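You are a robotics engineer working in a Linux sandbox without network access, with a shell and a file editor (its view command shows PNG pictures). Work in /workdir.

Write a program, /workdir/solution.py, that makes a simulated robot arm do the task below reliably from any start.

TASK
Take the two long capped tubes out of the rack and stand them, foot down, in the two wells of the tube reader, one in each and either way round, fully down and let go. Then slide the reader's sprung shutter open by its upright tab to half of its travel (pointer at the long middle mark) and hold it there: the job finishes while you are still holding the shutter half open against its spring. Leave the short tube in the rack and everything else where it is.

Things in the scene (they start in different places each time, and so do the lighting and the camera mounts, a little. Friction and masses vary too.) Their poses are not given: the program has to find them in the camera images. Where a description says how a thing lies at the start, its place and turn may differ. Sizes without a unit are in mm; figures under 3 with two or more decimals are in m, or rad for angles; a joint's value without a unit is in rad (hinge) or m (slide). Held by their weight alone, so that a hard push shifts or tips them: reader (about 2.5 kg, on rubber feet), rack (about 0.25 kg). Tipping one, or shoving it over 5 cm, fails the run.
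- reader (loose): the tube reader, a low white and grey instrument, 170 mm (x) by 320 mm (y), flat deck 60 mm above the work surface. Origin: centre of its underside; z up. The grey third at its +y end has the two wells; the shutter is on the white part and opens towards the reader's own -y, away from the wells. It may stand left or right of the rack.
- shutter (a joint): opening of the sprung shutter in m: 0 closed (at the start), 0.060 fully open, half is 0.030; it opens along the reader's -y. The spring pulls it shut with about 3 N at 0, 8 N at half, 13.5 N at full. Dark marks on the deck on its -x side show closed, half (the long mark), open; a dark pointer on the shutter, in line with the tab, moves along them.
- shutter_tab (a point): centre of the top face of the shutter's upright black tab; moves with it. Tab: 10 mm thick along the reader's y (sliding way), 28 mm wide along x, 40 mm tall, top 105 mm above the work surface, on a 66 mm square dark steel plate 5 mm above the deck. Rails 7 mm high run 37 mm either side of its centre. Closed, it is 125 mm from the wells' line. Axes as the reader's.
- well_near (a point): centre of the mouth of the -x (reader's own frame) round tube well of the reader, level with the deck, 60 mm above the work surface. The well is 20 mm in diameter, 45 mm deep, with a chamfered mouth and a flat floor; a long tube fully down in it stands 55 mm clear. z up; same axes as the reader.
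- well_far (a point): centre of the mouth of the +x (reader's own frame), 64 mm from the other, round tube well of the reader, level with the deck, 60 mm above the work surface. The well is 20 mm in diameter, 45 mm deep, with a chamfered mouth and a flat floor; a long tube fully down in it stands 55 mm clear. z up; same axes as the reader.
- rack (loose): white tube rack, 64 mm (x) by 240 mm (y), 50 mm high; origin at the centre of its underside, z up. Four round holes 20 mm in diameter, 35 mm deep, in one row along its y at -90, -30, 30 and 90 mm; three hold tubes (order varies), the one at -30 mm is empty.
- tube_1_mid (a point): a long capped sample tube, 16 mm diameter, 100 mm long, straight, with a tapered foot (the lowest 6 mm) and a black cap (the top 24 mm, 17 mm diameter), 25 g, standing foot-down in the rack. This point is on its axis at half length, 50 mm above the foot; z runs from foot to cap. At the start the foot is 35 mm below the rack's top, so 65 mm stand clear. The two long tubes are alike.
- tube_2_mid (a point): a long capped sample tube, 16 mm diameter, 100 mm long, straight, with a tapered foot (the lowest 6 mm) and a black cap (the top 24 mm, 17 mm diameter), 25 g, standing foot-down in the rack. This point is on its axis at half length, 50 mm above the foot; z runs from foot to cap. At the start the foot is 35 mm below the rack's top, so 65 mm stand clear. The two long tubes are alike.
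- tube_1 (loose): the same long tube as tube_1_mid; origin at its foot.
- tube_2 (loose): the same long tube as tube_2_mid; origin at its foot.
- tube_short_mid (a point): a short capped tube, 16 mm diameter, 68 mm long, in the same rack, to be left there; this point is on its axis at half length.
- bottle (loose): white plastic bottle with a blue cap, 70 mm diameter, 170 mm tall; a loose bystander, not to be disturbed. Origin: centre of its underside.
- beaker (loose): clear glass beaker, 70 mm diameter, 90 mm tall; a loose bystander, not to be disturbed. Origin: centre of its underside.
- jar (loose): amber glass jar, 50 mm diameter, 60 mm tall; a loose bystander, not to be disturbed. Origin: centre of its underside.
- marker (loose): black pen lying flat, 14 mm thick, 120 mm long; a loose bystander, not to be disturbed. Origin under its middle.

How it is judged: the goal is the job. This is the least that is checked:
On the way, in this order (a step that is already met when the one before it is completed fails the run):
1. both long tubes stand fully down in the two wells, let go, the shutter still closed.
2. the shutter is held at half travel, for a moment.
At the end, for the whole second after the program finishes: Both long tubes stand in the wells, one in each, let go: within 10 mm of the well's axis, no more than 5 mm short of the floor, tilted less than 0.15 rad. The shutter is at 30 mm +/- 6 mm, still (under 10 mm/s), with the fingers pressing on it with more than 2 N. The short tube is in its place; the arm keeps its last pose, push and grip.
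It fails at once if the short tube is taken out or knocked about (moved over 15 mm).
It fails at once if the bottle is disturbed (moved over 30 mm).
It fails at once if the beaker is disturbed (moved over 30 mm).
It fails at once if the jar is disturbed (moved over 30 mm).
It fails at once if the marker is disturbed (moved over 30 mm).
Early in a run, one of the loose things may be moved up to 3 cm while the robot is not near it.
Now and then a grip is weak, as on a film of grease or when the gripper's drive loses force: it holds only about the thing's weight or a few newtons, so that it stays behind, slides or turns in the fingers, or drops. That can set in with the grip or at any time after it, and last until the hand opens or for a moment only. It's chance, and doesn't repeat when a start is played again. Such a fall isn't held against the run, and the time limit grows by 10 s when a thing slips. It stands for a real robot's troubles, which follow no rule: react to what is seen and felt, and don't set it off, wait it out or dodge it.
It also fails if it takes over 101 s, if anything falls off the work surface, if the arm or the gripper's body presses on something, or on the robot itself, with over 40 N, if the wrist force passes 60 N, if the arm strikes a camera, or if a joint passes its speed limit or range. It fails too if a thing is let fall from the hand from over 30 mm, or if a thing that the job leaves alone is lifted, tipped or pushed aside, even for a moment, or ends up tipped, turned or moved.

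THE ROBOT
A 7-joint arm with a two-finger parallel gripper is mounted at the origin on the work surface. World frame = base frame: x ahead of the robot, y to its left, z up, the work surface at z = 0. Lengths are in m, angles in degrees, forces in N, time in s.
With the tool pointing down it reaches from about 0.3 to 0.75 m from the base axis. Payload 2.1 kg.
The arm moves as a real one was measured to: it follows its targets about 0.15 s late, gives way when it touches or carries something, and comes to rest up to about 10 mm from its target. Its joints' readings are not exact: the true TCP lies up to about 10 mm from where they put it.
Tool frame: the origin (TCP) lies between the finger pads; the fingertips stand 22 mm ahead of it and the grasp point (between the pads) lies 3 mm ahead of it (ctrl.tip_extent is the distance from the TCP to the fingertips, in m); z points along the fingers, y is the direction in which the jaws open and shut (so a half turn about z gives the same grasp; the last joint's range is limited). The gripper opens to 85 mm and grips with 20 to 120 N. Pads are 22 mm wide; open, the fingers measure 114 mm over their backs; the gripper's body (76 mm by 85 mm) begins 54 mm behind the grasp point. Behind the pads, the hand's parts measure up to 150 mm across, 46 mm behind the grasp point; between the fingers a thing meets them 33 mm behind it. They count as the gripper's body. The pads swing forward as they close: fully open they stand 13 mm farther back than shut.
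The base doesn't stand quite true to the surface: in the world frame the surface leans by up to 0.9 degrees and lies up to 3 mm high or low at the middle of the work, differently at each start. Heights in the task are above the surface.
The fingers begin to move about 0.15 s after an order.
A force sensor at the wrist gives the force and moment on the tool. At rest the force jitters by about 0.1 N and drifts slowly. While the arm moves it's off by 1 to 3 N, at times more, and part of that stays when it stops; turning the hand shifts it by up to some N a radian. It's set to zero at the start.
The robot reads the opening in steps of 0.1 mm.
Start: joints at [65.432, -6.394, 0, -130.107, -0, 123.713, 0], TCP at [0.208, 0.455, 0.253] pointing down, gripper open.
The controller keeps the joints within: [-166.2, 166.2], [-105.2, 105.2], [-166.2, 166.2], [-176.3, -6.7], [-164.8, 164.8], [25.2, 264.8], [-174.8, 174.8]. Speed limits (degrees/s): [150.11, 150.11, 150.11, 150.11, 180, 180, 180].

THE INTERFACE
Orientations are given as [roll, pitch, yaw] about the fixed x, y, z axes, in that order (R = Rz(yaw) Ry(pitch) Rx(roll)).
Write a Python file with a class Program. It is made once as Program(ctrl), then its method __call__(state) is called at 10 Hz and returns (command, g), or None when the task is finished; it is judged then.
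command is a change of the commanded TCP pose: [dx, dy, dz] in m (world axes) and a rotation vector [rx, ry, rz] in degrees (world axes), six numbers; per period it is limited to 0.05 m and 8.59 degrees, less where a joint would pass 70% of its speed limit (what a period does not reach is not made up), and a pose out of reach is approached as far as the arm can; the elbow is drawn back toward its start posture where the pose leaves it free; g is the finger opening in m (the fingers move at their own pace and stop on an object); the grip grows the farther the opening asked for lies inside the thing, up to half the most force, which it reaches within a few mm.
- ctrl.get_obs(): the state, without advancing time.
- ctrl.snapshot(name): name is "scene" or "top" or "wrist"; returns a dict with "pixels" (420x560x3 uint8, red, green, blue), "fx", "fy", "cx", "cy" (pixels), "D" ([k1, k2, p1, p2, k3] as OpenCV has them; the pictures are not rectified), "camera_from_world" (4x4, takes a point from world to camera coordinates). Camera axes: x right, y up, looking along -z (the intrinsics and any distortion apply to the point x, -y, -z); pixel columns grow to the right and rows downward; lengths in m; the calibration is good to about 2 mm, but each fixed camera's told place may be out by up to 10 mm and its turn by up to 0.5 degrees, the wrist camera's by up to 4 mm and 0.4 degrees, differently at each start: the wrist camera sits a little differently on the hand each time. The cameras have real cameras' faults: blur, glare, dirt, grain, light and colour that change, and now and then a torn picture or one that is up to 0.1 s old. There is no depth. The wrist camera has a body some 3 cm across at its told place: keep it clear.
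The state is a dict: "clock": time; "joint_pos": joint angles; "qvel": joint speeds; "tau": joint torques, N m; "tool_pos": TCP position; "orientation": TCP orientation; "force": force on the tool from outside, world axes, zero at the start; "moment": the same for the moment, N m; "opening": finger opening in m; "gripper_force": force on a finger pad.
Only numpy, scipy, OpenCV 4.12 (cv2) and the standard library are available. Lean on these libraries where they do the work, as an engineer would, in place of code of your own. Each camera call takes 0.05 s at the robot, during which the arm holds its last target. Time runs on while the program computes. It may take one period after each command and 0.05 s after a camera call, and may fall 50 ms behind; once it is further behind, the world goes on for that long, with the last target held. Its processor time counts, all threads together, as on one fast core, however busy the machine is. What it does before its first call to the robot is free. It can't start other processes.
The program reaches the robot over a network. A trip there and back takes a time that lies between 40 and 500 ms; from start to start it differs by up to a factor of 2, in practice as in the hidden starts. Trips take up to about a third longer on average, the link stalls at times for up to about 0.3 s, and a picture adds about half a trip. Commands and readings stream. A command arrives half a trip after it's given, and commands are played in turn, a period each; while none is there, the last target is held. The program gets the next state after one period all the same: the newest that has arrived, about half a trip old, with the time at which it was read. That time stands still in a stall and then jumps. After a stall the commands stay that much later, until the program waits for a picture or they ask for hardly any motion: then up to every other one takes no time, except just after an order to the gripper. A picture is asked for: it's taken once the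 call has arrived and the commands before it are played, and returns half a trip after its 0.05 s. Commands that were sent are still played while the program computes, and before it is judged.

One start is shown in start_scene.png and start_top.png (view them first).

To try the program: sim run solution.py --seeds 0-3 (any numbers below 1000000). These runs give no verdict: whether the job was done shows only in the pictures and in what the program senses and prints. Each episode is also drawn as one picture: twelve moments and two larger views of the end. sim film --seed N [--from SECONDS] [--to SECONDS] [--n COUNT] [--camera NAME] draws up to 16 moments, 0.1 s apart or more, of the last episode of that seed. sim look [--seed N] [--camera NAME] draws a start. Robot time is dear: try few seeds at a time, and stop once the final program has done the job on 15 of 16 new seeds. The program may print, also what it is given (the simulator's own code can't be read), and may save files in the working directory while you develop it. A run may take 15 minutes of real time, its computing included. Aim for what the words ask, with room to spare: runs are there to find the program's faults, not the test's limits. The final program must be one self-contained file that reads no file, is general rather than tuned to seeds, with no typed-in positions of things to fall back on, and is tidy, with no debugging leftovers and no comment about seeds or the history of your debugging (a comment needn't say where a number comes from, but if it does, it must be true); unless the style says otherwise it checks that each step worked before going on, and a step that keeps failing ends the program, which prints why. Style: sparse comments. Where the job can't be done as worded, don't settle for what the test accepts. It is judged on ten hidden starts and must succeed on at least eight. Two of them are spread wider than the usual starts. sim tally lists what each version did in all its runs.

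```bash
cd /workdir; ls -la; sim --help; nproc; python3 -c "import cv2,scipy,numpy;print(cv2.__version__,scipy.__version__,numpy.__version__)"
```

View /workdir/start_scene.png

View /workdir/start_top.png

```text
total 732
drwxr-xr-x  3 agent agent   4096 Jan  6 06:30 .
drwxr-xr-x 23 root  root    4096 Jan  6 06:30 ..
drwxr-xr-x  2 agent agent   4096 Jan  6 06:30 pics
-rw-r--r--  1 agent agent 290628 Jan  1  1970 start_scene.png
-rw-r--r--  1 agent agent 443628 Jan  1  1970 start_top.png
usage: sim [-h] {run,look,film,tally} ...

positional arguments:
  {run,look,film,tally}

options:
  -h, --help            show this help message and exit
4
4.12.0 1.16.1 2.3.5
```

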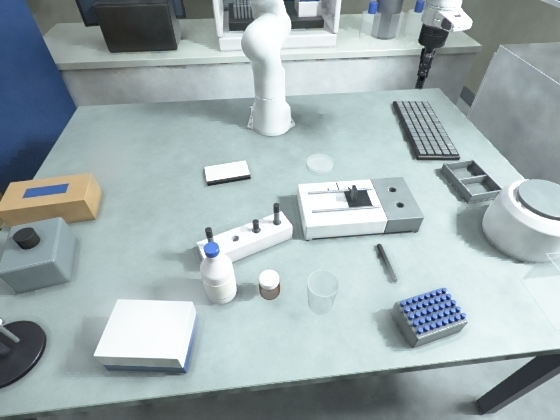

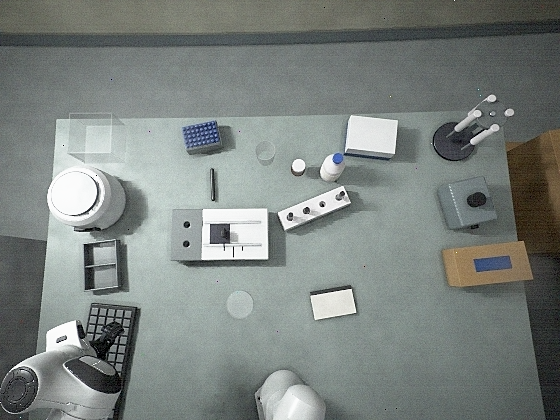

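```bash
cd /workdir; sim run -h; sim look -h; sim film -h; sim tally -h; ls pics; for s in 1 2 3 4 5 6; do sim look --seed $s --camera top; done; sim look --seed 1 --camera wrist; ls pics
```

```text
usage: sim run [-h] [--seeds SEEDS] [--film] program

positional arguments:
  program

options:
  -h, --help     show this help message and exit
  --seeds SEEDS
  --film
usage: sim look [-h] [--seed SEED] [--camera CAMERA]

options:
  -h, --help       show this help message and exit
  --seed SEED
  --camera CAMERA
usage: sim film [-h] [--seed SEED] [--from START] [--to STOP] [--n N]
                [--camera CAMERA]

options:
  -h, --help       show this help message and exit
  --seed SEED
  --from START
  --to STOP
  --n N
  --camera CAMERA
usage: sim tally [-h] [program]

positional arguments:
  program

options:
  -h, --help  show this help message and exit
picture: /workdir/pics/look_1.png
picture: /workdir/pics/look_2.png
picture: /workdir/pics/look_3.png
picture: /workdir/pics/look_4.png
picture: /workdir/pics/look_5.png
picture: /workdir/pics/look_6.png
picture: /workdir/pics/look_7.png
look_1.png
look_2.png
look_3.png
look_4.png
look_5.png
look_6.png
look_7.png
```

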